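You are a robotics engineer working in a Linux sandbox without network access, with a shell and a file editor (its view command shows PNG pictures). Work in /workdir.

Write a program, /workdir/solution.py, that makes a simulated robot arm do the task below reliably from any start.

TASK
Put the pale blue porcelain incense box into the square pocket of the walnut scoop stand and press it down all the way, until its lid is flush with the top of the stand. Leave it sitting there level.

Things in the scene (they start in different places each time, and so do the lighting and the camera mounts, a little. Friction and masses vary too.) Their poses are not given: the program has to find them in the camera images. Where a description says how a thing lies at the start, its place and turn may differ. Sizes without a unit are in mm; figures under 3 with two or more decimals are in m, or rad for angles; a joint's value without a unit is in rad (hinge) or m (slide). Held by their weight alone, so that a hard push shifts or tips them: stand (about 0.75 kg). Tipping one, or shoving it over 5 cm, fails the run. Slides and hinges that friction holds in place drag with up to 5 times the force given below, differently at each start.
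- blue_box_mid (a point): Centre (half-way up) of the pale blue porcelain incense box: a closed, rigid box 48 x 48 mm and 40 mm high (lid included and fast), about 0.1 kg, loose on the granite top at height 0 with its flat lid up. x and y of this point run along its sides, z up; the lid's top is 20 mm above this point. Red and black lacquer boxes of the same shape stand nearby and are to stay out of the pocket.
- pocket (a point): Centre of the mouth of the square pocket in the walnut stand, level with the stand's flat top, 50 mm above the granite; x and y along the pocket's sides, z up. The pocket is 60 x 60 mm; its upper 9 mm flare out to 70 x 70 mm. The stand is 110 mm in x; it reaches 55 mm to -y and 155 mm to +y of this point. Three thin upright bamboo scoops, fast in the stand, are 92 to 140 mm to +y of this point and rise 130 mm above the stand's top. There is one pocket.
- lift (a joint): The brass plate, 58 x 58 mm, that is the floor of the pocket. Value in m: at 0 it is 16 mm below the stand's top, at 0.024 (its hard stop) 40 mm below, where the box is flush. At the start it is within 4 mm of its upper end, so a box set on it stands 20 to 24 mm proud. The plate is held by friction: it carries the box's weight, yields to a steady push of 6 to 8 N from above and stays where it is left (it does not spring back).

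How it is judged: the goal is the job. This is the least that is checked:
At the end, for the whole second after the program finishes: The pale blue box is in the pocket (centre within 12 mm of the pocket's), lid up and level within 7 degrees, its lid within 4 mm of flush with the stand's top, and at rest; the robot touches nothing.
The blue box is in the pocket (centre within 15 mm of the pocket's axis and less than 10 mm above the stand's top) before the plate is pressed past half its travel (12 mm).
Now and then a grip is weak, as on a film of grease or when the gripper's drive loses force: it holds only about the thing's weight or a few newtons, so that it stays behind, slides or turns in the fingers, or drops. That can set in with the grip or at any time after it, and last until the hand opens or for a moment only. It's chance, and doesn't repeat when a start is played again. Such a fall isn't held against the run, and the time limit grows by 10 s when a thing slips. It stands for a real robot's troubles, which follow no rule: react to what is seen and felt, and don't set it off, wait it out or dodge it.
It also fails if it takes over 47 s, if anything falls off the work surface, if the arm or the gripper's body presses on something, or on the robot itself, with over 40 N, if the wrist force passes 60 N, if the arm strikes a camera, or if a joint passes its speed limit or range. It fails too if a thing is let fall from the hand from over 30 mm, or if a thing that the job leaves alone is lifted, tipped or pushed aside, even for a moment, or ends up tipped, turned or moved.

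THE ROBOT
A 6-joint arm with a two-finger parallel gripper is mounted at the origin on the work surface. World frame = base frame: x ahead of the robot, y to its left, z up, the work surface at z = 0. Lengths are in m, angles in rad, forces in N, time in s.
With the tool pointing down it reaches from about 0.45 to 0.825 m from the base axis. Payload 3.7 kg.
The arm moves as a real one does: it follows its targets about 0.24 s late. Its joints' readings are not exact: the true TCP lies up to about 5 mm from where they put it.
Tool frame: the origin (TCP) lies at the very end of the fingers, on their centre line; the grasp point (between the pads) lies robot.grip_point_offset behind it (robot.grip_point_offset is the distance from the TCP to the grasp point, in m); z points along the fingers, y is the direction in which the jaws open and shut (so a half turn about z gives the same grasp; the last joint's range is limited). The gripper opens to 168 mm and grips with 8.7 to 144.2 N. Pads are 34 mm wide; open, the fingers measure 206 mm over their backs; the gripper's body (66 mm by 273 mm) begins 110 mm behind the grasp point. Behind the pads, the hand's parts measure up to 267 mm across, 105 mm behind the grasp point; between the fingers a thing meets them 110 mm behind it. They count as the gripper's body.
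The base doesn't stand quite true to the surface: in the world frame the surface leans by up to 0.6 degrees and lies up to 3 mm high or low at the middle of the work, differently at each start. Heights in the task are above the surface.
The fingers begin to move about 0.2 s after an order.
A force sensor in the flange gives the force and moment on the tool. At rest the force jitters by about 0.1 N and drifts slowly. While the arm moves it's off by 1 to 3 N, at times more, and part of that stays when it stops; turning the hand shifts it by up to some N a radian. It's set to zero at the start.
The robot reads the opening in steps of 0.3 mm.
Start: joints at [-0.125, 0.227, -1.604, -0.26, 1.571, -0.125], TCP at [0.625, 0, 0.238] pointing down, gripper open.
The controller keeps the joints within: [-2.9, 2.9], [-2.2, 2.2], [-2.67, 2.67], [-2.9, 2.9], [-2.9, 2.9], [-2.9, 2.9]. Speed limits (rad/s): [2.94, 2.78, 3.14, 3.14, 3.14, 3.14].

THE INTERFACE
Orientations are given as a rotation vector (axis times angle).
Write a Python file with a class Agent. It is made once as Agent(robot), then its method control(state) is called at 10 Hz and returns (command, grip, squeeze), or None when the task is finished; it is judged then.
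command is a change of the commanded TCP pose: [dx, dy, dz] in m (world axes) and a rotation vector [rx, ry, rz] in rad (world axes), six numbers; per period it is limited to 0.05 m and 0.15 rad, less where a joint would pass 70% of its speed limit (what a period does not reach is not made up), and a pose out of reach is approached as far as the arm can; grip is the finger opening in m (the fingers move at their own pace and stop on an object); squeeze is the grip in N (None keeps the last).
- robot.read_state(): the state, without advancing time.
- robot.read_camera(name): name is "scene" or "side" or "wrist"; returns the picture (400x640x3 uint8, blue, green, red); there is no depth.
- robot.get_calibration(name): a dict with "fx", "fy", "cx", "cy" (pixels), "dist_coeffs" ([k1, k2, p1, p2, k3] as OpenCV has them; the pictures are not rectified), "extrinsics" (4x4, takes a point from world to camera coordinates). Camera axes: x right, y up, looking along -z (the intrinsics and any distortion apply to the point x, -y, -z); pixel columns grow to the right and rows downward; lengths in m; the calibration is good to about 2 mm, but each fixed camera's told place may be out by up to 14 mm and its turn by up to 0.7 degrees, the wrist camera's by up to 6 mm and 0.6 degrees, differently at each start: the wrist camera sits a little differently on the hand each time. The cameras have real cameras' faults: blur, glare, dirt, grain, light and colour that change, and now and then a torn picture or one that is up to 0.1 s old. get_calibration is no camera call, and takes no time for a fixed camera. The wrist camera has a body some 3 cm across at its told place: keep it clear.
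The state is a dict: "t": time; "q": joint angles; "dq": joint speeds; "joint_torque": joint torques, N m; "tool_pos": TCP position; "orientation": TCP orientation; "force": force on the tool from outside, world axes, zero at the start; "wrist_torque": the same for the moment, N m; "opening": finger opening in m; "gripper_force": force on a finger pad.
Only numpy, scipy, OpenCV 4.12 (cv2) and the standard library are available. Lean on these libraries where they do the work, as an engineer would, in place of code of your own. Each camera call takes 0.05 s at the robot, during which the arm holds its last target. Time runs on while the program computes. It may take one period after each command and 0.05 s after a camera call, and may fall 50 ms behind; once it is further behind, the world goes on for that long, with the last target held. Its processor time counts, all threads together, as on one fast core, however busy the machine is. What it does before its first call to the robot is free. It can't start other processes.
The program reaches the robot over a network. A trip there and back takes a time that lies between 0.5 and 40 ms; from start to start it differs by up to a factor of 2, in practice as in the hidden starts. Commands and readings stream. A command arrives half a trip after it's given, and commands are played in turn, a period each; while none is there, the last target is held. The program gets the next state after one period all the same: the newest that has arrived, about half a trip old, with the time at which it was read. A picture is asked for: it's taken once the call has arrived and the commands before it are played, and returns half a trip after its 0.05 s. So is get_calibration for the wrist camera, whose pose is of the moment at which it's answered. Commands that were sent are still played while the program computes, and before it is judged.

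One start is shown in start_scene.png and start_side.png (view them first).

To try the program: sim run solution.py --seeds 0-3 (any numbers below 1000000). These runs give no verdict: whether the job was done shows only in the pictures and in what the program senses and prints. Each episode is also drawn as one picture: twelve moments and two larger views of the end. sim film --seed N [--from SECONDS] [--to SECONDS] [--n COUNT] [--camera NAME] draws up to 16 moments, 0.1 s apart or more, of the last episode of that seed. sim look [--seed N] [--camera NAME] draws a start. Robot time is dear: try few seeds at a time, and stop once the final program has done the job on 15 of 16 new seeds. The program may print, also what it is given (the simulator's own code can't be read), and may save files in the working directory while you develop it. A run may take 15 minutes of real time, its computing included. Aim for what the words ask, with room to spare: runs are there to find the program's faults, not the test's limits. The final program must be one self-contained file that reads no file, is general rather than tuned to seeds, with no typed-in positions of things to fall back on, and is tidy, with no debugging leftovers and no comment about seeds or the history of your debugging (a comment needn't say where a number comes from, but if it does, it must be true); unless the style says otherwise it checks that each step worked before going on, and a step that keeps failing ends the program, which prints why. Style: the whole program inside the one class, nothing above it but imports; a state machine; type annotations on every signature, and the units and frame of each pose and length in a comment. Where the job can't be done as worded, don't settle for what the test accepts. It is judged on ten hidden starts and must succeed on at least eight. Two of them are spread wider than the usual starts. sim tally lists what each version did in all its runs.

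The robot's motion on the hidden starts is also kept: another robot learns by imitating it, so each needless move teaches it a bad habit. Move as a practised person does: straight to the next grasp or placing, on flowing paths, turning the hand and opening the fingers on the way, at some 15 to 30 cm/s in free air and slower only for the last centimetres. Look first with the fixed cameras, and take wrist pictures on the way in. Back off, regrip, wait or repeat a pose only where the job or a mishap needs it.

```bash
cd /workdir; ls -la; sim --help; nproc; python3 -V
```

View /workdir/start_scene.png

View /workdir/start_side.png

```text
total 596
drwxr-xr-x  3 agent agent   4096 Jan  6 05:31 .
drwxr-xr-x 23 root  root    4096 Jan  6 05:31 ..
drwxr-xr-x  2 agent agent   4096 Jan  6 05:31 pics
-rw-r--r--  1 agent agent 275770 Jan  1  1970 start_scene.png
-rw-r--r--  1 agent agent 316084 Jan  1  1970 start_side.png
usage: sim [-h] {run,look,film,tally} ...

positional arguments:
  {run,look,film,tally}

options:
  -h, --help            show this help message and exit
4
Python 3.13.15
```

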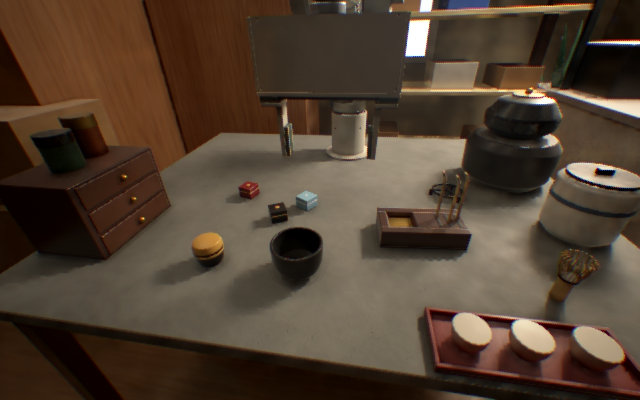

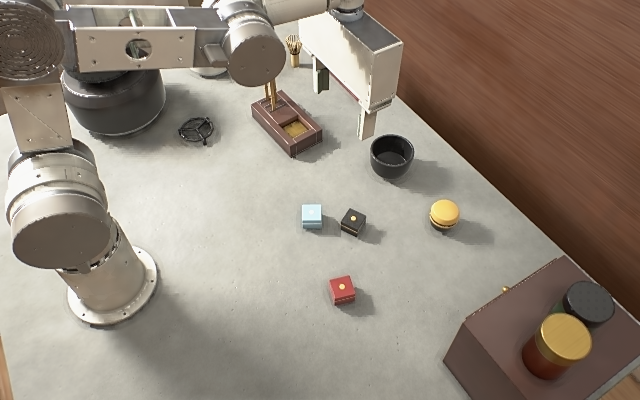

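```bash
cd /workdir; for c in run look film tally; do sim $c --help; done; ls pics; for s in 1 2 3 4 5 6; do sim look --seed $s; done; ls pics
```

```text
usage: sim run [-h] [--seeds SEEDS] [--film] program

positional arguments:
  program

options:
  -h, --help     show this help message and exit
  --seeds SEEDS
  --film
usage: sim look [-h] [--seed SEED] [--camera CAMERA]

options:
  -h, --help       show this help message and exit
  --seed SEED
  --camera CAMERA
usage: sim film [-h] [--seed SEED] [--from START] [--to STOP] [--n N]
                [--camera CAMERA]

options:
  -h, --help       show this help message and exit
  --seed SEED
  --from START
  --to STOP
  --n N
  --camera CAMERA
usage: sim tally [-h] [program]

positional arguments:
  program

options:
  -h, --help  show this help message and exit
picture: /workdir/pics/look_1.png
picture: /workdir/pics/look_2.png
picture: /workdir/pics/look_3.png
picture: /workdir/pics/look_4.png
picture: /workdir/pics/look_5.png
picture: /workdir/pics/look_6.png
look_1.png
look_2.png
look_3.png
look_4.png
look_5.png
look_6.png
```

```bash
cd /workdir; python3 -c "
import cv2,numpy as np
ims=[cv2.imread(f'pics/look_{i}.png') for i in range(1,7)]
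print(ims[0].shape)
cv2.imwrite('m.png',np.vstack([np.hstack(ims[i:i+2]) for i in (0,2,4)]))"
```

View /workdir/m.png

```text
(400, 640, 3)
```

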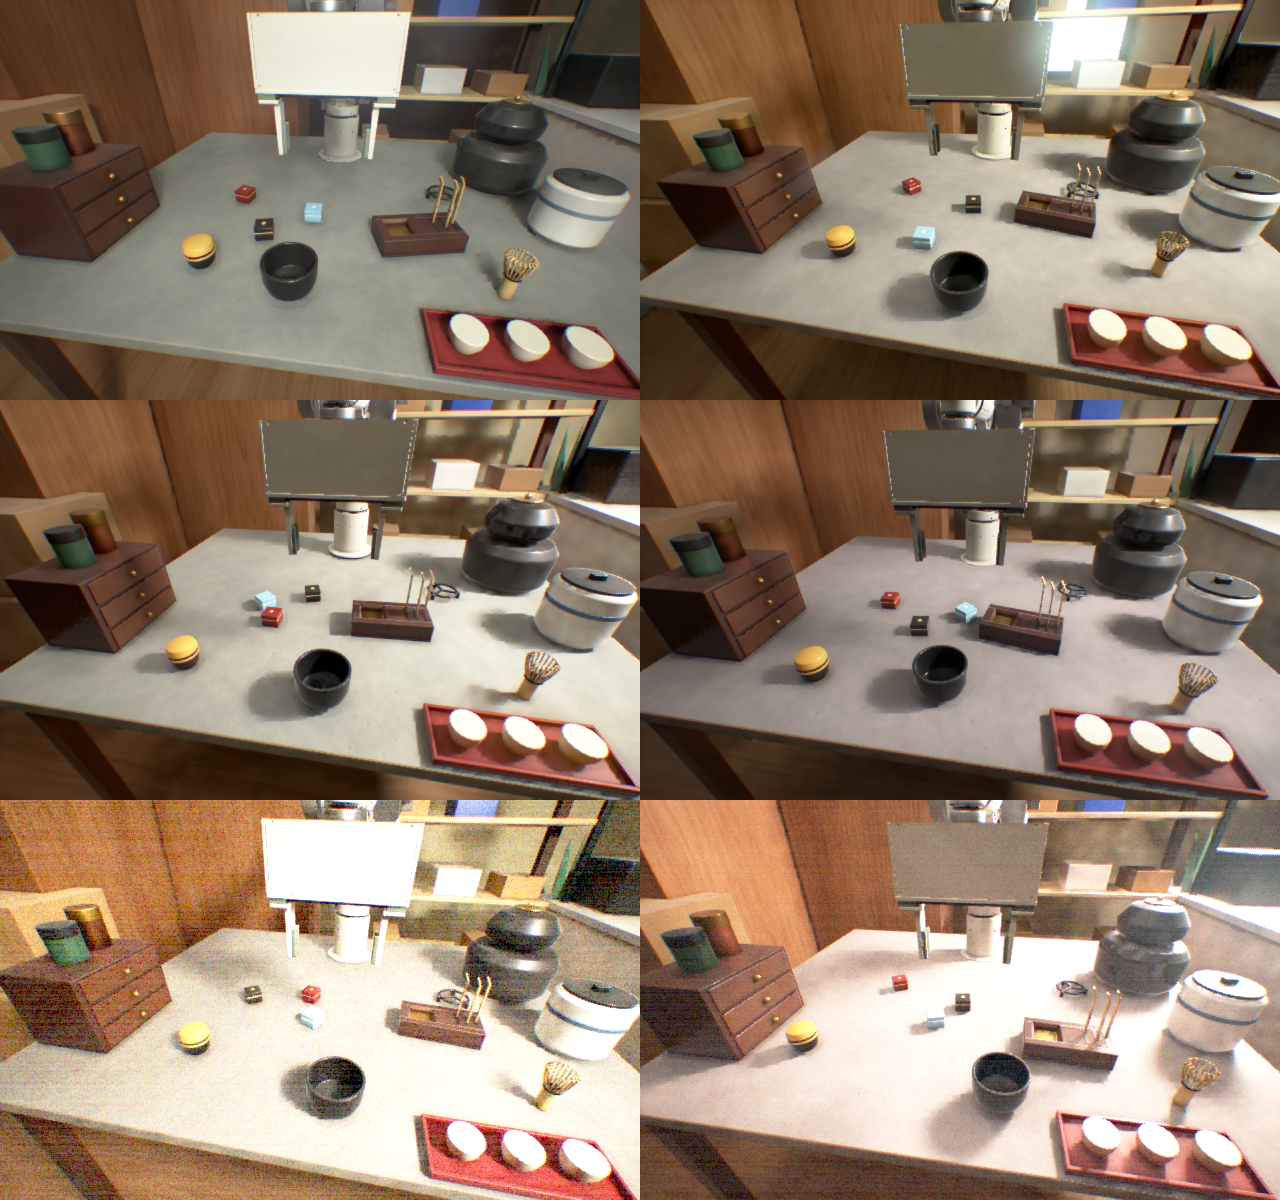

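```bash
cd /workdir; mkdir -p d; cat > probe.py <<'E'
import numpy as np, cv2, pickle, os, time
class Agent:
    def __init__(s, robot):
        s.r=robot
        print([a for a in dir(robot) if not a.startswith('__')], robot.grip_point_offset)
        d={'st':robot.read_state()}
        for c in ('scene','side','wrist'):
            d[c]=(robot.read_camera(c),robot.get_calibration(c))
            print(c,d[c][1], robot.read_state()['t'])
        print(d['st'])
        n=len(os.listdir('d'))
        pickle.dump(d,open(f'd/p{n}.pk','wb'))
    def control(s,st): return None
E
sim run probe.py --seeds 0-1; ls d
for s in 1 2 3 4 5 6; do for c in side wrist; do sim look --seed $s --camera $c; done; done
```

```text
seed 0: ran (1.61 s)
  peaks (forces smoothed over 0.04 s; joint_speed as a share of its limit): {'wrist_N': 0.03, 'joint_speed': 0.0}
  printed:
    ['IKError', 'get_calibration', 'grip_point_offset', 'read_camera', 'read_state'] 0.0115
    scene {'fx': 275.22222222222223, 'fy': 275.22222222222223, 'cx': 319.5, 'cy': 199.5, 'dist_coeffs': array([-0.0033,  0.0014,  0.    ,  0.    ,  0.    ]), 'extrinsics': array([[-0.17117758,  0.98507239,  0.01818331,  0.12415963],
           [-0.52078985, -0.10613426,  0.84706166,  0.20916883],
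           [ 0.83634692,  0.13552828,  0.5311835 , -1.27497338],
           [ 0.        ,  0.        ,  0.        ,  1.        ]])} 0.075
    side {'fx': 490.84, 'fy': 490.84, 'cx': 316.42, 'cy': 177.2, 'dist_coeffs': array([0., 0., 0., 0., 0.]), 'extrinsics': array([[ 0.85901148, -0.51192936, -0.00525509, -0.48520439],
           [ 0.3999876 ,  0.66469691,  0.63102134, -0.22684259],
           [-0.31954531, -0.54415655,  0.77574767, -1.13159428],
           [ 0.        ,  0.        ,  0.        ,  1.        ]])} 0.1667
    wrist {'fx': 355.5111111111111, 'fy': 355.3, 'cx': 319.5, 'cy': 199.5, 'dist_coeffs': array([-0.05839,  0.055  ,  0.     ,  0.     ,  0.     ]), 'extrinsics': array([[-4.98616381e-05, -9.99999852e-01,  5.42074860e-04,
             2.18279301e-02],
           [ 9.66397415e-01, -1.87527899e-04, -2.57052527e-01,
            -5.70170063e-01],
           [ 2.57052591e-01,  5.11042683e-04,  9.66397281e-01,
            -6.25688396e-01],
           [ 0.00000000e+00,  0.00000000e+00,  0.00000000e+00,
             1.00000000e+00]])} 0.2917
    {'t': 0.0, 'q': array([-0.12510038,  0.22662104, -1.60494946, -0.2595267 ,  1.57080365,
           -0.12511041]), 'dq': array([ 3.48813199e-04, -4.85989528e-04, -8.64789753e-04, -6.15745317e-04,
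           -1.00976559e-03, -4.16708070e-05]), 'joint_torque': array([-2.52846877e-01, -4.98422461e+01,  3.35657298e+01, -8.76700830e+00,
           -2.95204984e-02,  4.63757460e-03]), 'tool_pos': array([6.24565852e-01, 7.30836998e-05, 2.37962698e-01]), 'orientation': array([-3.14142913e+00, -1.57568640e-05,  1.94266642e-03]), 'force': array([0., 0., 0.]), 'wrist_torque': array([-3.20908995e-05, -4.51529208e-04,  2.73134714e-04]), 'gripper_force': 0.0, 'opening': 0.168112}
seed 1: ran (1.61 s)
  peaks (forces smoothed over 0.04 s; joint_speed as a share of its limit): {'wrist_N': 0.04, 'joint_speed': 0.0}
  printed:
    ['IKError', 'get_calibration', 'grip_point_offset', 'read_camera', 'read_state'] 0.0115
    scene {'fx': 275.22222222222223, 'fy': 275.22222222222223, 'cx': 319.5, 'cy': 199.5, 'dist_coeffs': array([-0.0033,  0.0014,  0.    ,  0.    ,  0.    ]), 'extrinsics': array([[-0.13072667,  0.99136246,  0.01053621,  0.09917657],
           [-0.4923761 , -0.07414431,  0.86721877,  0.21281485],
           [ 0.86050933,  0.10818085,  0.49781582, -1.26556084],
           [ 0.        ,  0.        ,  0.        ,  1.        ]])} 0.075
    side {'fx': 490.84, 'fy': 490.84, 'cx': 316.42, 'cy': 177.2, 'dist_coeffs': array([0., 0., 0., 0., 0.]), 'extrinsics': array([[ 0.84267696, -0.53781754, -0.02545275, -0.47600143],
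           [ 0.43802198,  0.65728882,  0.61327657, -0.24904762],
           [-0.31310109, -0.5279429 ,  0.78945804, -1.13835018],
           [ 0.        ,  0.        ,  0.        ,  1.        ]])} 0.1667
    wrist {'fx': 355.5111111111111, 'fy': 355.3, 'cx': 319.5, 'cy': 199.5, 'dist_coeffs': array([-0.05839,  0.055  ,  0.     ,  0.     ,  0.     ]), 'extrinsics': array([[-5.33487341e-05, -9.99999850e-01,  5.45521055e-04,
             2.18240296e-02],
           [ 9.66397382e-01, -1.91783738e-04, -2.57052649e-01,
            -5.70169656e-01],
           [ 2.57052715e-01,  5.13476686e-04,  9.66397247e-01,
            -6.25688430e-01],
           [ 0.00000000e+00,  0.00000000e+00,  0.00000000e+00,
             1.00000000e+00]])} 0.2917
    {'t': 0.0, 'q': array([-0.12509878,  0.22662527, -1.60495682, -0.25953212,  1.57080156,
           -0.12509753]), 'dq': array([-1.44592207e-04,  8.19537151e-05, -6.47571793e-04, -3.23275126e-04,
            1.00767215e-03,  6.64080804e-04]), 'joint_torque': array([-1.68156299e-02, -4.95738432e+01,  3.36428080e+01, -8.78831654e+00,
            7.86755594e-03,  1.08757707e-02]), 'tool_pos': array([6.24564251e-01, 7.36174419e-05, 2.37957314e-01]), 'orientation': array([-3.14143044e+00,  1.98031011e-06,  1.95269530e-03]), 'force': array([0., 0., 0.]), 'wrist_torque': array([0.00523348, 0.00348879, 0.00197203]), 'gripper_force': 0.0, 'opening': 0.168112}
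2 run
p0.pk
p1.pk
picture: /workdir/pics/look_7.png
picture: /workdir/pics/look_8.png
picture: /workdir/pics/look_9.png
picture: /workdir/pics/look_10.png
picture: /workdir/pics/look_11.png
picture: /workdir/pics/look_12.png
picture: /workdir/pics/look_13.png
picture: /workdir/pics/look_14.png
picture: /workdir/pics/look_15.png
picture: /workdir/pics/look_16.png
picture: /workdir/pics/look_17.png
picture: /workdir/pics/look_18.png
```

```bash
cd /workdir; python3 -c "
import cv2,numpy as np
ims=[cv2.imread(f'pics/look_{i}.png') for i in range(7,19)]
cv2.imwrite('m.png',np.vstack([np.hstack(ims[i:i+2]) for i in (0,2,4)]))
cv2.imwrite('m2.png',np.vstack([np.hstack(ims[i:i+2]) for i in (6,8,10)]))"; ls pics
```

View /workdir/m.png

View /workdir/m2.png

```text
look_1.png
look_10.png
look_11.png
look_12.png
look_13.png
look_14.png
look_15.png
look_16.png
look_17.png
look_18.png
look_2.png
look_3.png
look_4.png
look_5.png
look_6.png
look_7.png
look_8.png
look_9.png
```

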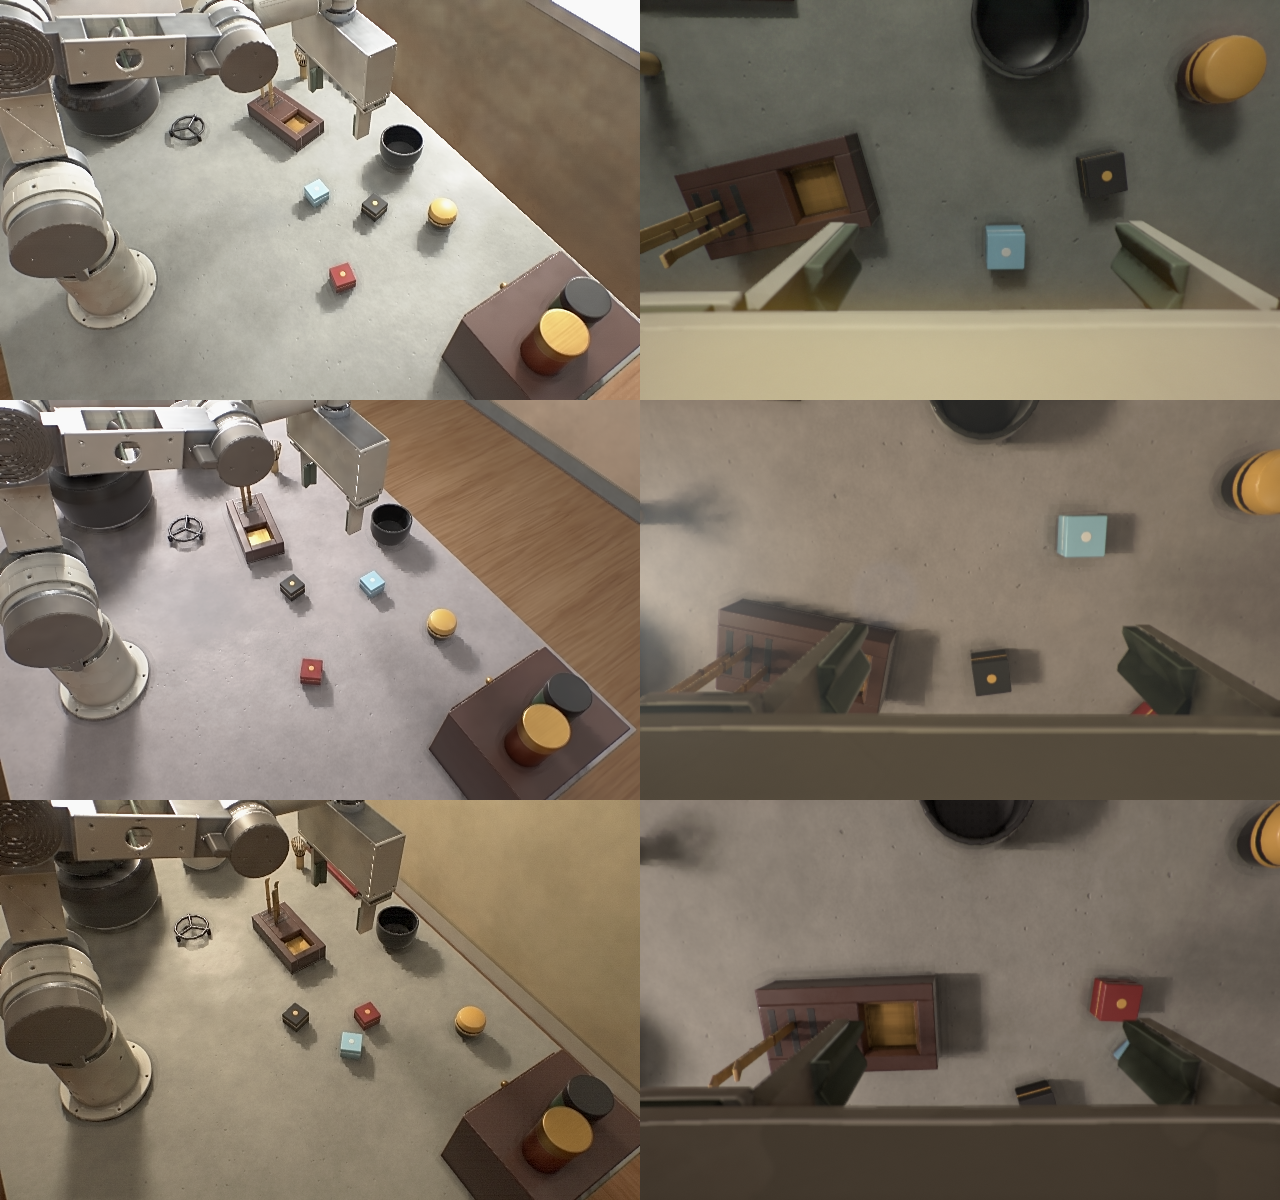

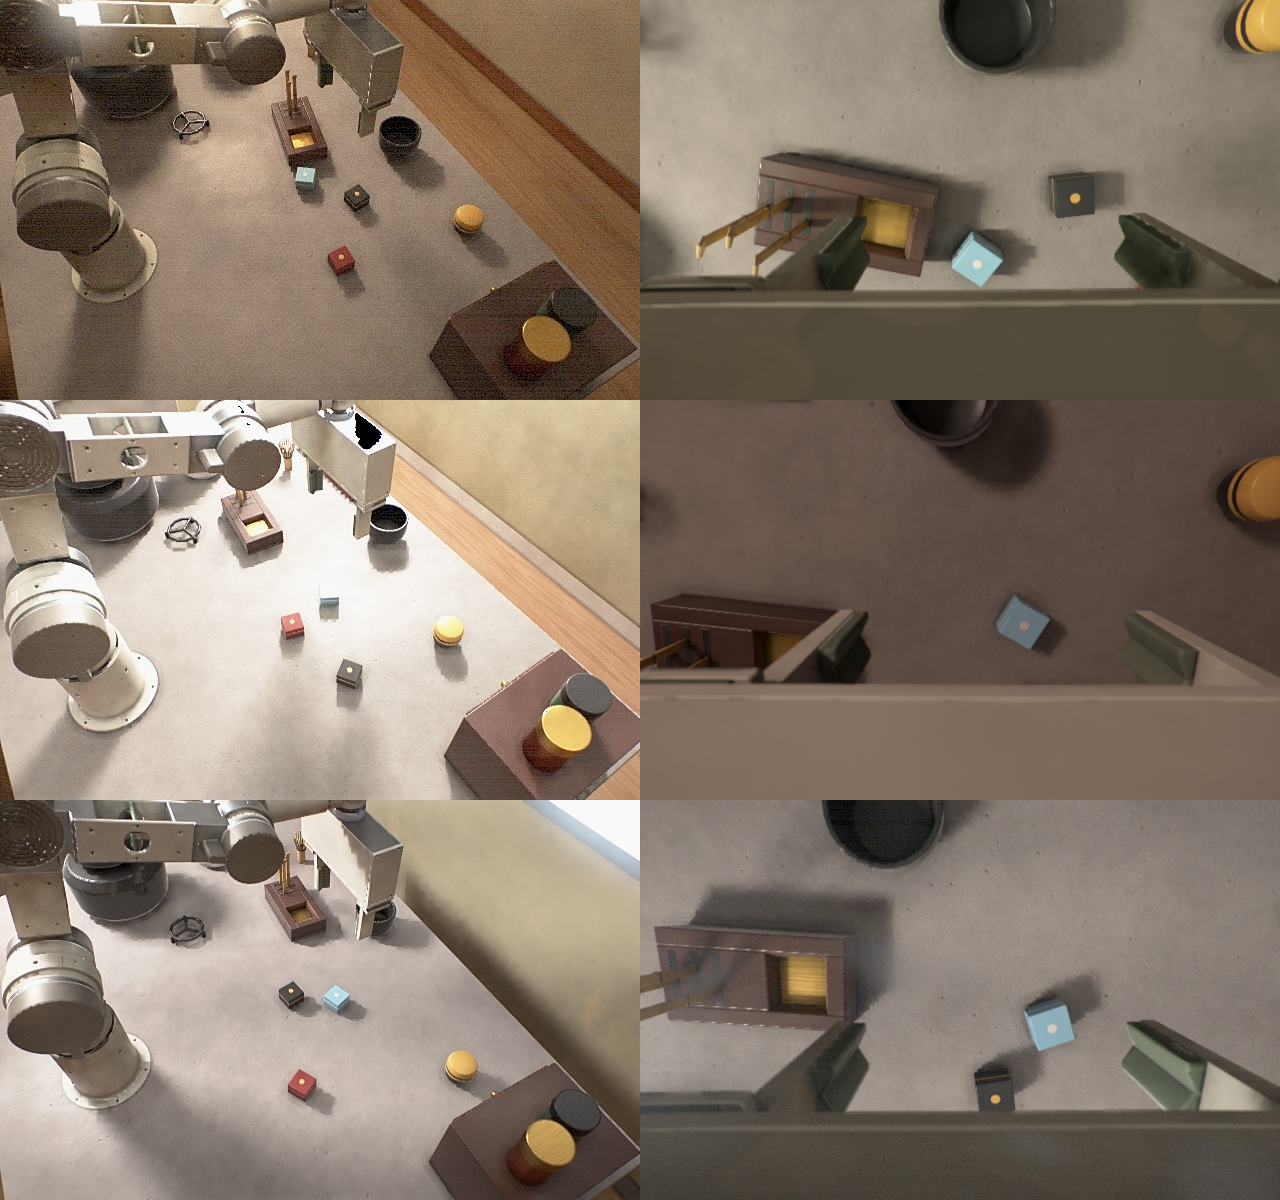

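```bash
cd /workdir; rm d/*.pk; cat > probe.py <<'E'
import numpy as np, cv2, pickle, os, time
class Agent:
    def __init__(s, robot):
        d={'st':robot.read_state()}
        for c in ('scene','side','wrist'):
            d[c]=(robot.read_camera(c),robot.get_calibration(c))
        n=len([f for f in os.listdir('d') if f.endswith('.pk')])
        pickle.dump(d,open(f'd/p{n}.pk','wb')); print(n)
    def control(s,st): return None
E
for s in $(seq 0 15); do sim run probe.py --seeds $s | tail -1; done; ls d d/run
cat > ortho.py <<'E'
import pickle,numpy as np,cv2
def proj(c,P):
    E=c['extrinsics'];p=P@E[:3,:3].T+E[:3,3];x=p[...,0]/-p[...,2];y=p[...,1]/p[...,2];r=x*x+y*y;k=c['dist_coeffs'];f=1+k[0]*r+k[1]*r*r
    return np.stack([c['fx']*x*f+c['cx'],c['fy']*y*f+c['cy']],-1)
rows=[]
for n in range(16):
    d=pickle.load(open(f'd/p{n}.pk','rb'))
    X,Y=np.meshgrid(np.arange(.95,.3,-.003),np.arange(.5,-.45,-.003),indexing='ij')
    P=np.stack([X,Y,X*0+.045],-1)
    rows.append(np.hstack([cv2.remap(d[c][0],proj(d[c][1],P).astype('f4'),None,cv2.INTER_LINEAR) for c in('scene','side','wrist')]))
cv2.imwrite('m.png',np.vstack([np.hstack(rows[i:i+2]) for i in range(0,16,2)]))
E
python3 ortho.py
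```

View /workdir/m.png

```text
1 run
1 run
1 run
1 run
1 run
1 run
1 run
1 run
1 run
1 run
1 run
1 run
1 run
1 run
1 run
1 run
d:
p0.pk
p1.pk
p10.pk
p11.pk
p12.pk
p13.pk
p14.pk
p15.pk
p2.pk
p3.pk
p4.pk
p5.pk
p6.pk
p7.pk
p8.pk
p9.pk
ls: cannot access 'd/run': No such file or directory
```

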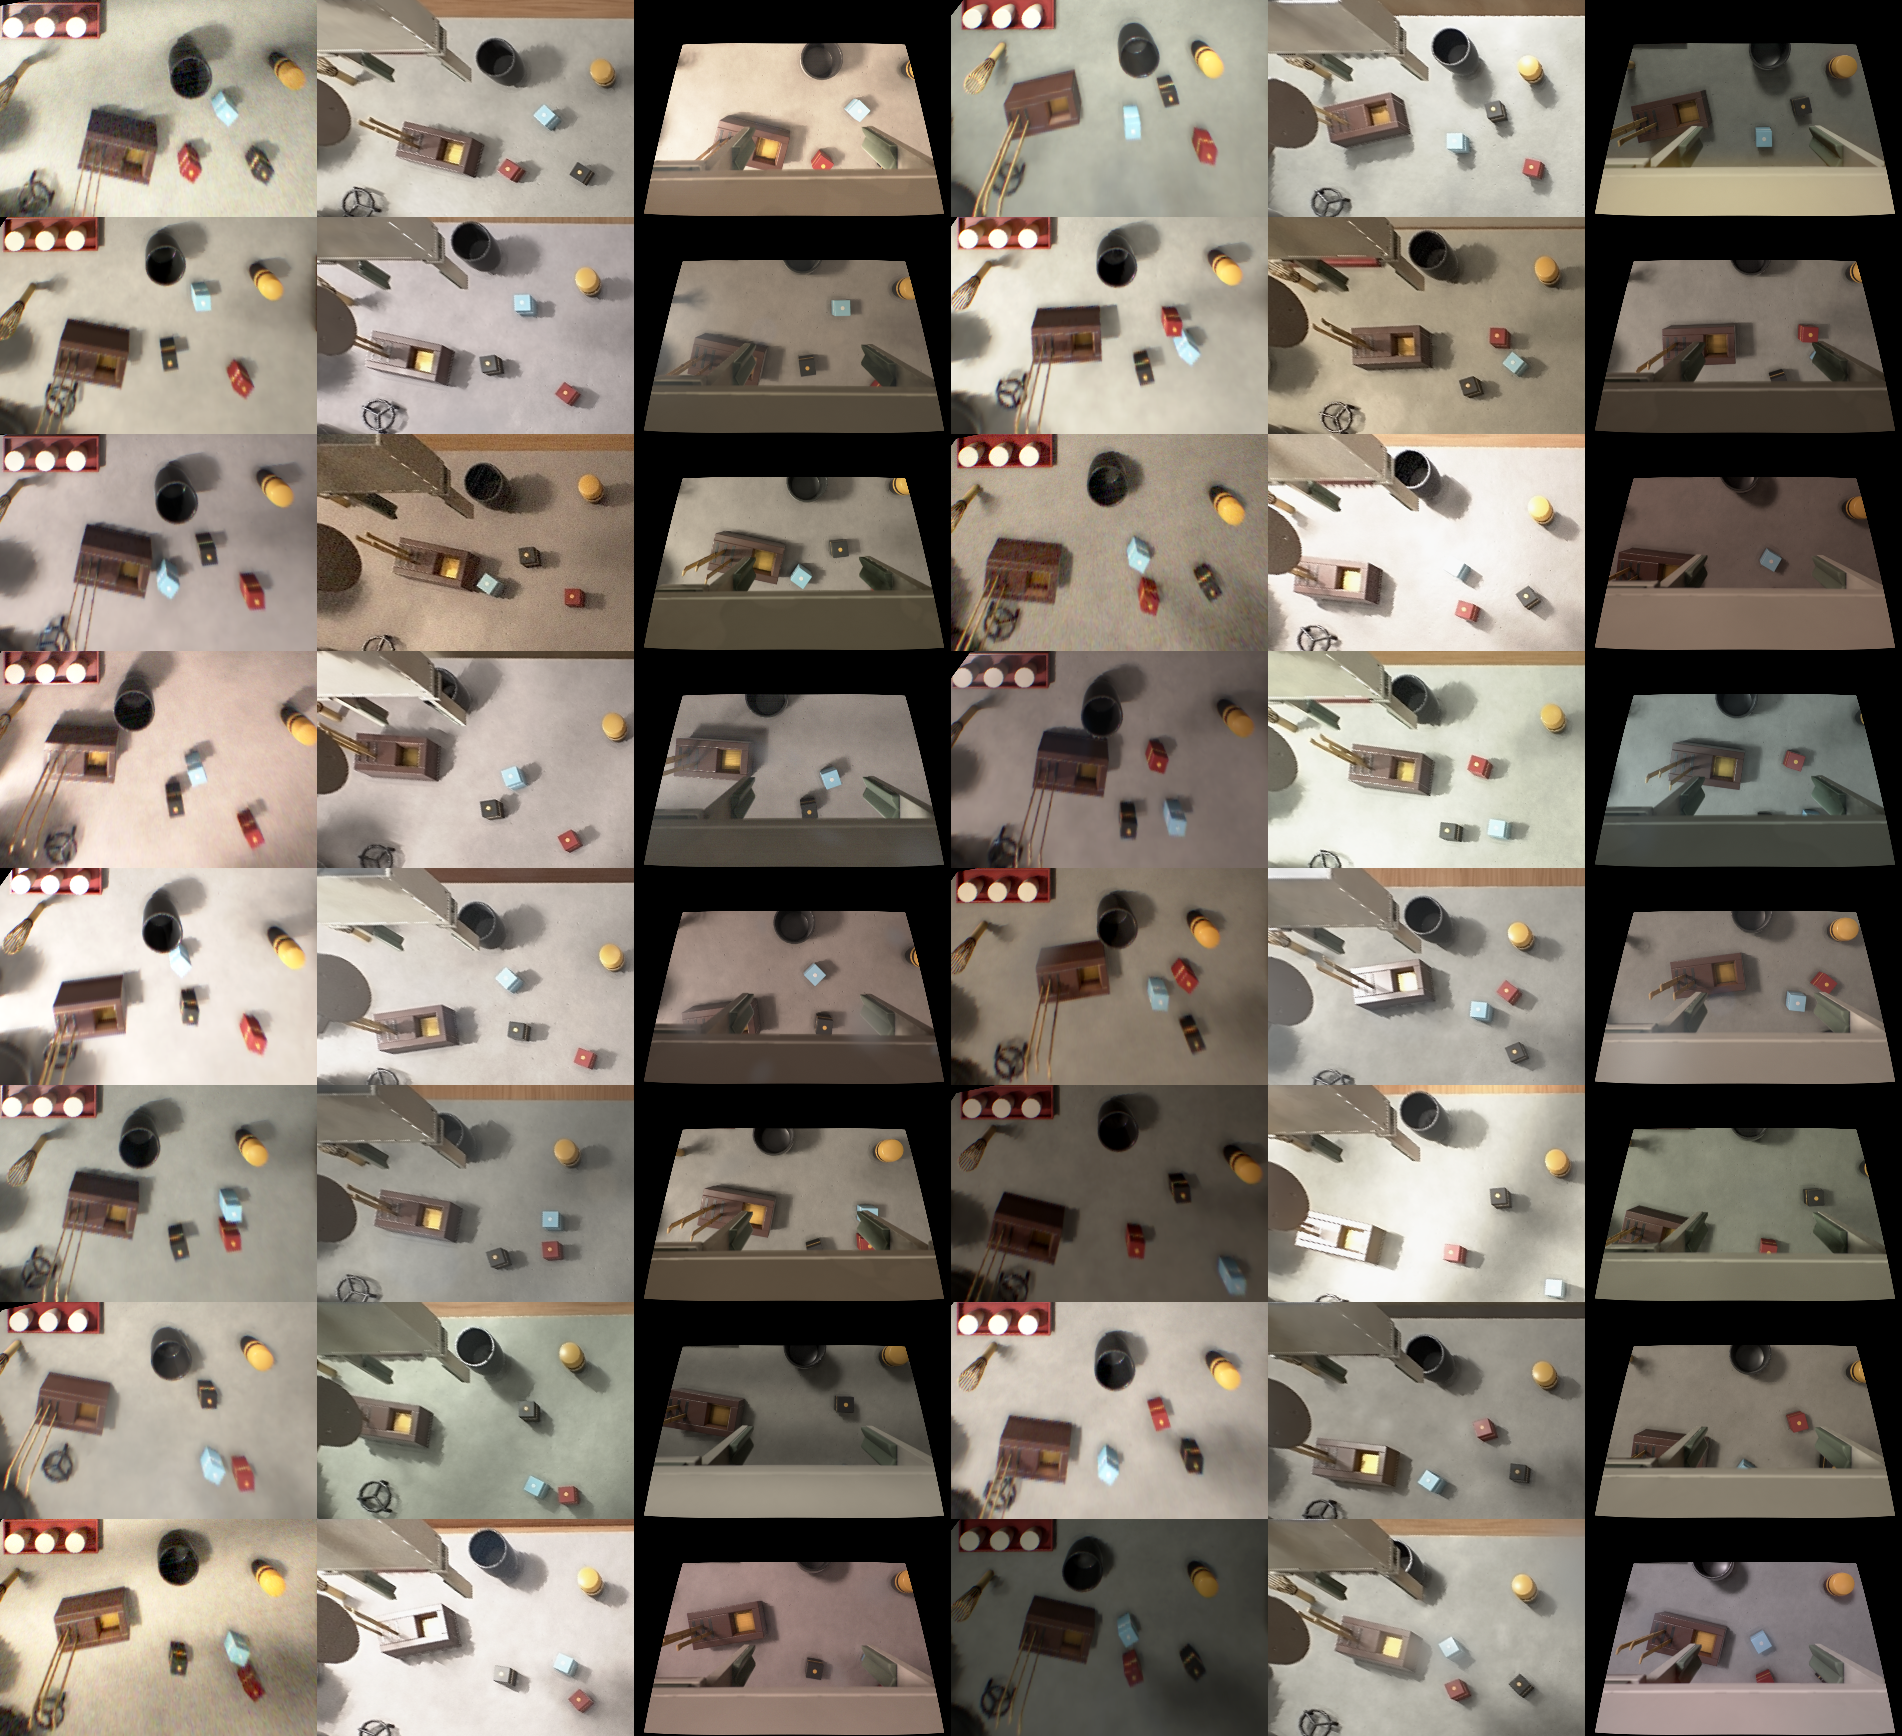

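```bash
cd /workdir; python3 -c "
import cv2,numpy as np,pickle
L=lambda n,c:pickle.load(open(f'd/p{n}.pk','rb'))[c][0]
z=lambda im,x,y:cv2.resize(im[y:y+160,x:x+240],None,fx=3.5,fy=3.5,interpolation=cv2.INTER_CUBIC)
cv2.imwrite('m.png',np.vstack([np.hstack([z(L(6,'wrist'),0,100),z(L(7,'wrist'),70,90)]),np.hstack([z(L(4,'wrist'),290,150),z(L(0,'side'),200,90)])]))"
```

View /workdir/m.png

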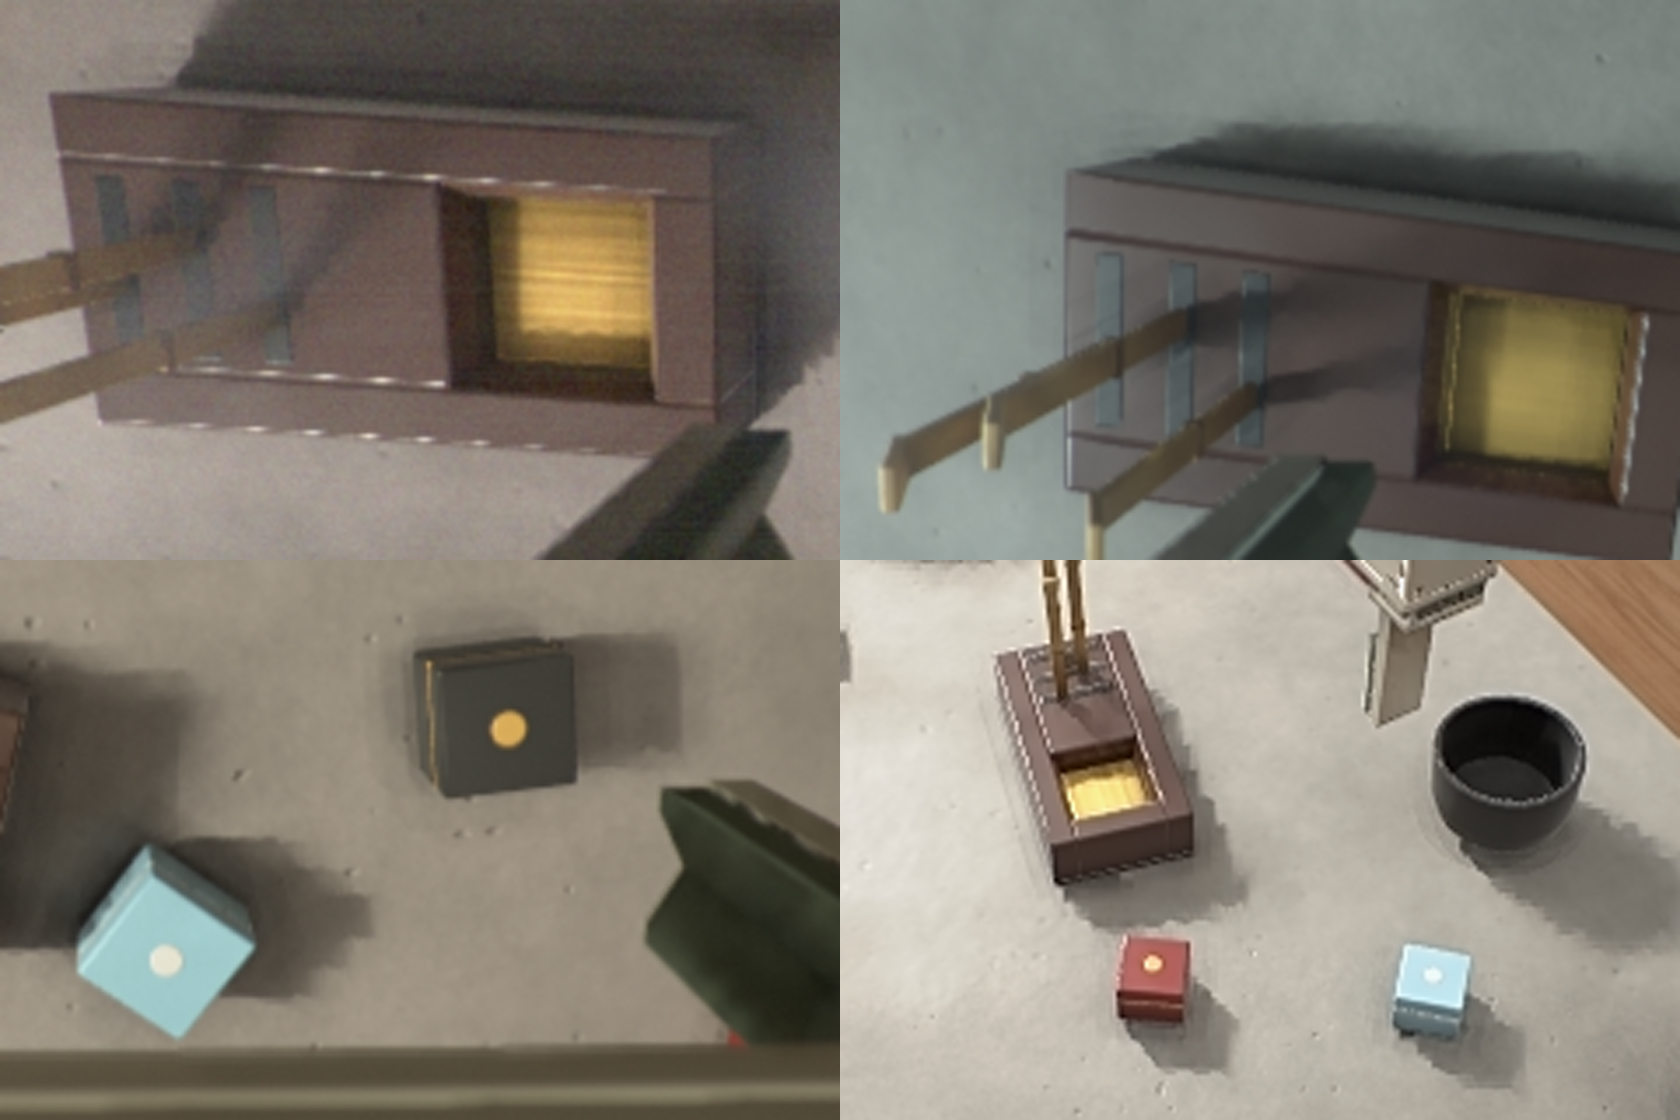

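```bash
cd /workdir; cat > vis.py <<'E'
import pickle,numpy as np,cv2,time
def proj(c,P):
    E=c['extrinsics'];p=P@E[:3,:3].T+E[:3,3];x=p[...,0]/-p[...,2];y=p[...,1]/p[...,2];r=x*x+y*y;k=c['dist_coeffs'];f=1+k[0]*r+k[1]*r*r
    return np.stack([c['fx']*x*f+c['cx'],c['fy']*y*f+c['cy']],-1)
C=.004
X,Y=np.meshgrid(np.arange(.15,.9,C),np.arange(-.6,.6,C),indexing='ij')
def feats(im,c,z):
    uv=proj(c,np.stack([X,Y,X*0+z],-1)).astype('f4')
    o=cv2.remap(cv2.GaussianBlur(im,(0,0),.8),uv,None,cv2.INTER_LINEAR,borderMode=cv2.BORDER_REPLICATE)
    bg=cv2.resize(cv2.medianBlur(np.ascontiguousarray(o[::4,::4]),25),o.shape[1::-1])
    L=np.log((o+8.)/(bg+8.)).astype('f4')
    b,g,r=cv2.split(L)
    lum=(b+g+r)/3
    blue=np.clip(np.minimum(b-r,1.6*(g-r))/.25,0,1)*np.clip((lum+.7)/.4,0,1)
    wood=np.clip((r-g)/.2,0,1)*np.clip(-lum/.3,0,1)
    brass=np.clip((np.minimum(g,r)-b-.1)/.3,0,1)
    solid=np.maximum(np.clip((-lum-.5)/.4,0,1),np.clip((r-np.minimum(g,b)-.15)/.2,0,1))
    return o,blue,wood,brass,solid
if __name__=='__main__':
  rows=[]
  for n in range(16):
    d=pickle.load(open(f'd/p{n}.pk','rb'))
    r=[]
    for c in('scene','side'):
        o,blue,wood,brass,solid=feats(*d[c],.04)
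        r+=[(np.dstack([blue,brass,wood])*255).astype('u1'),(np.dstack([solid]*3)*255).astype('u1')]
    rows.append(np.hstack(r))
  cv2.imwrite('m.png',np.vstack([np.hstack(rows[i:i+2]) for i in range(0,16,2)]))
E
python3 vis.py
```

View /workdir/m.png

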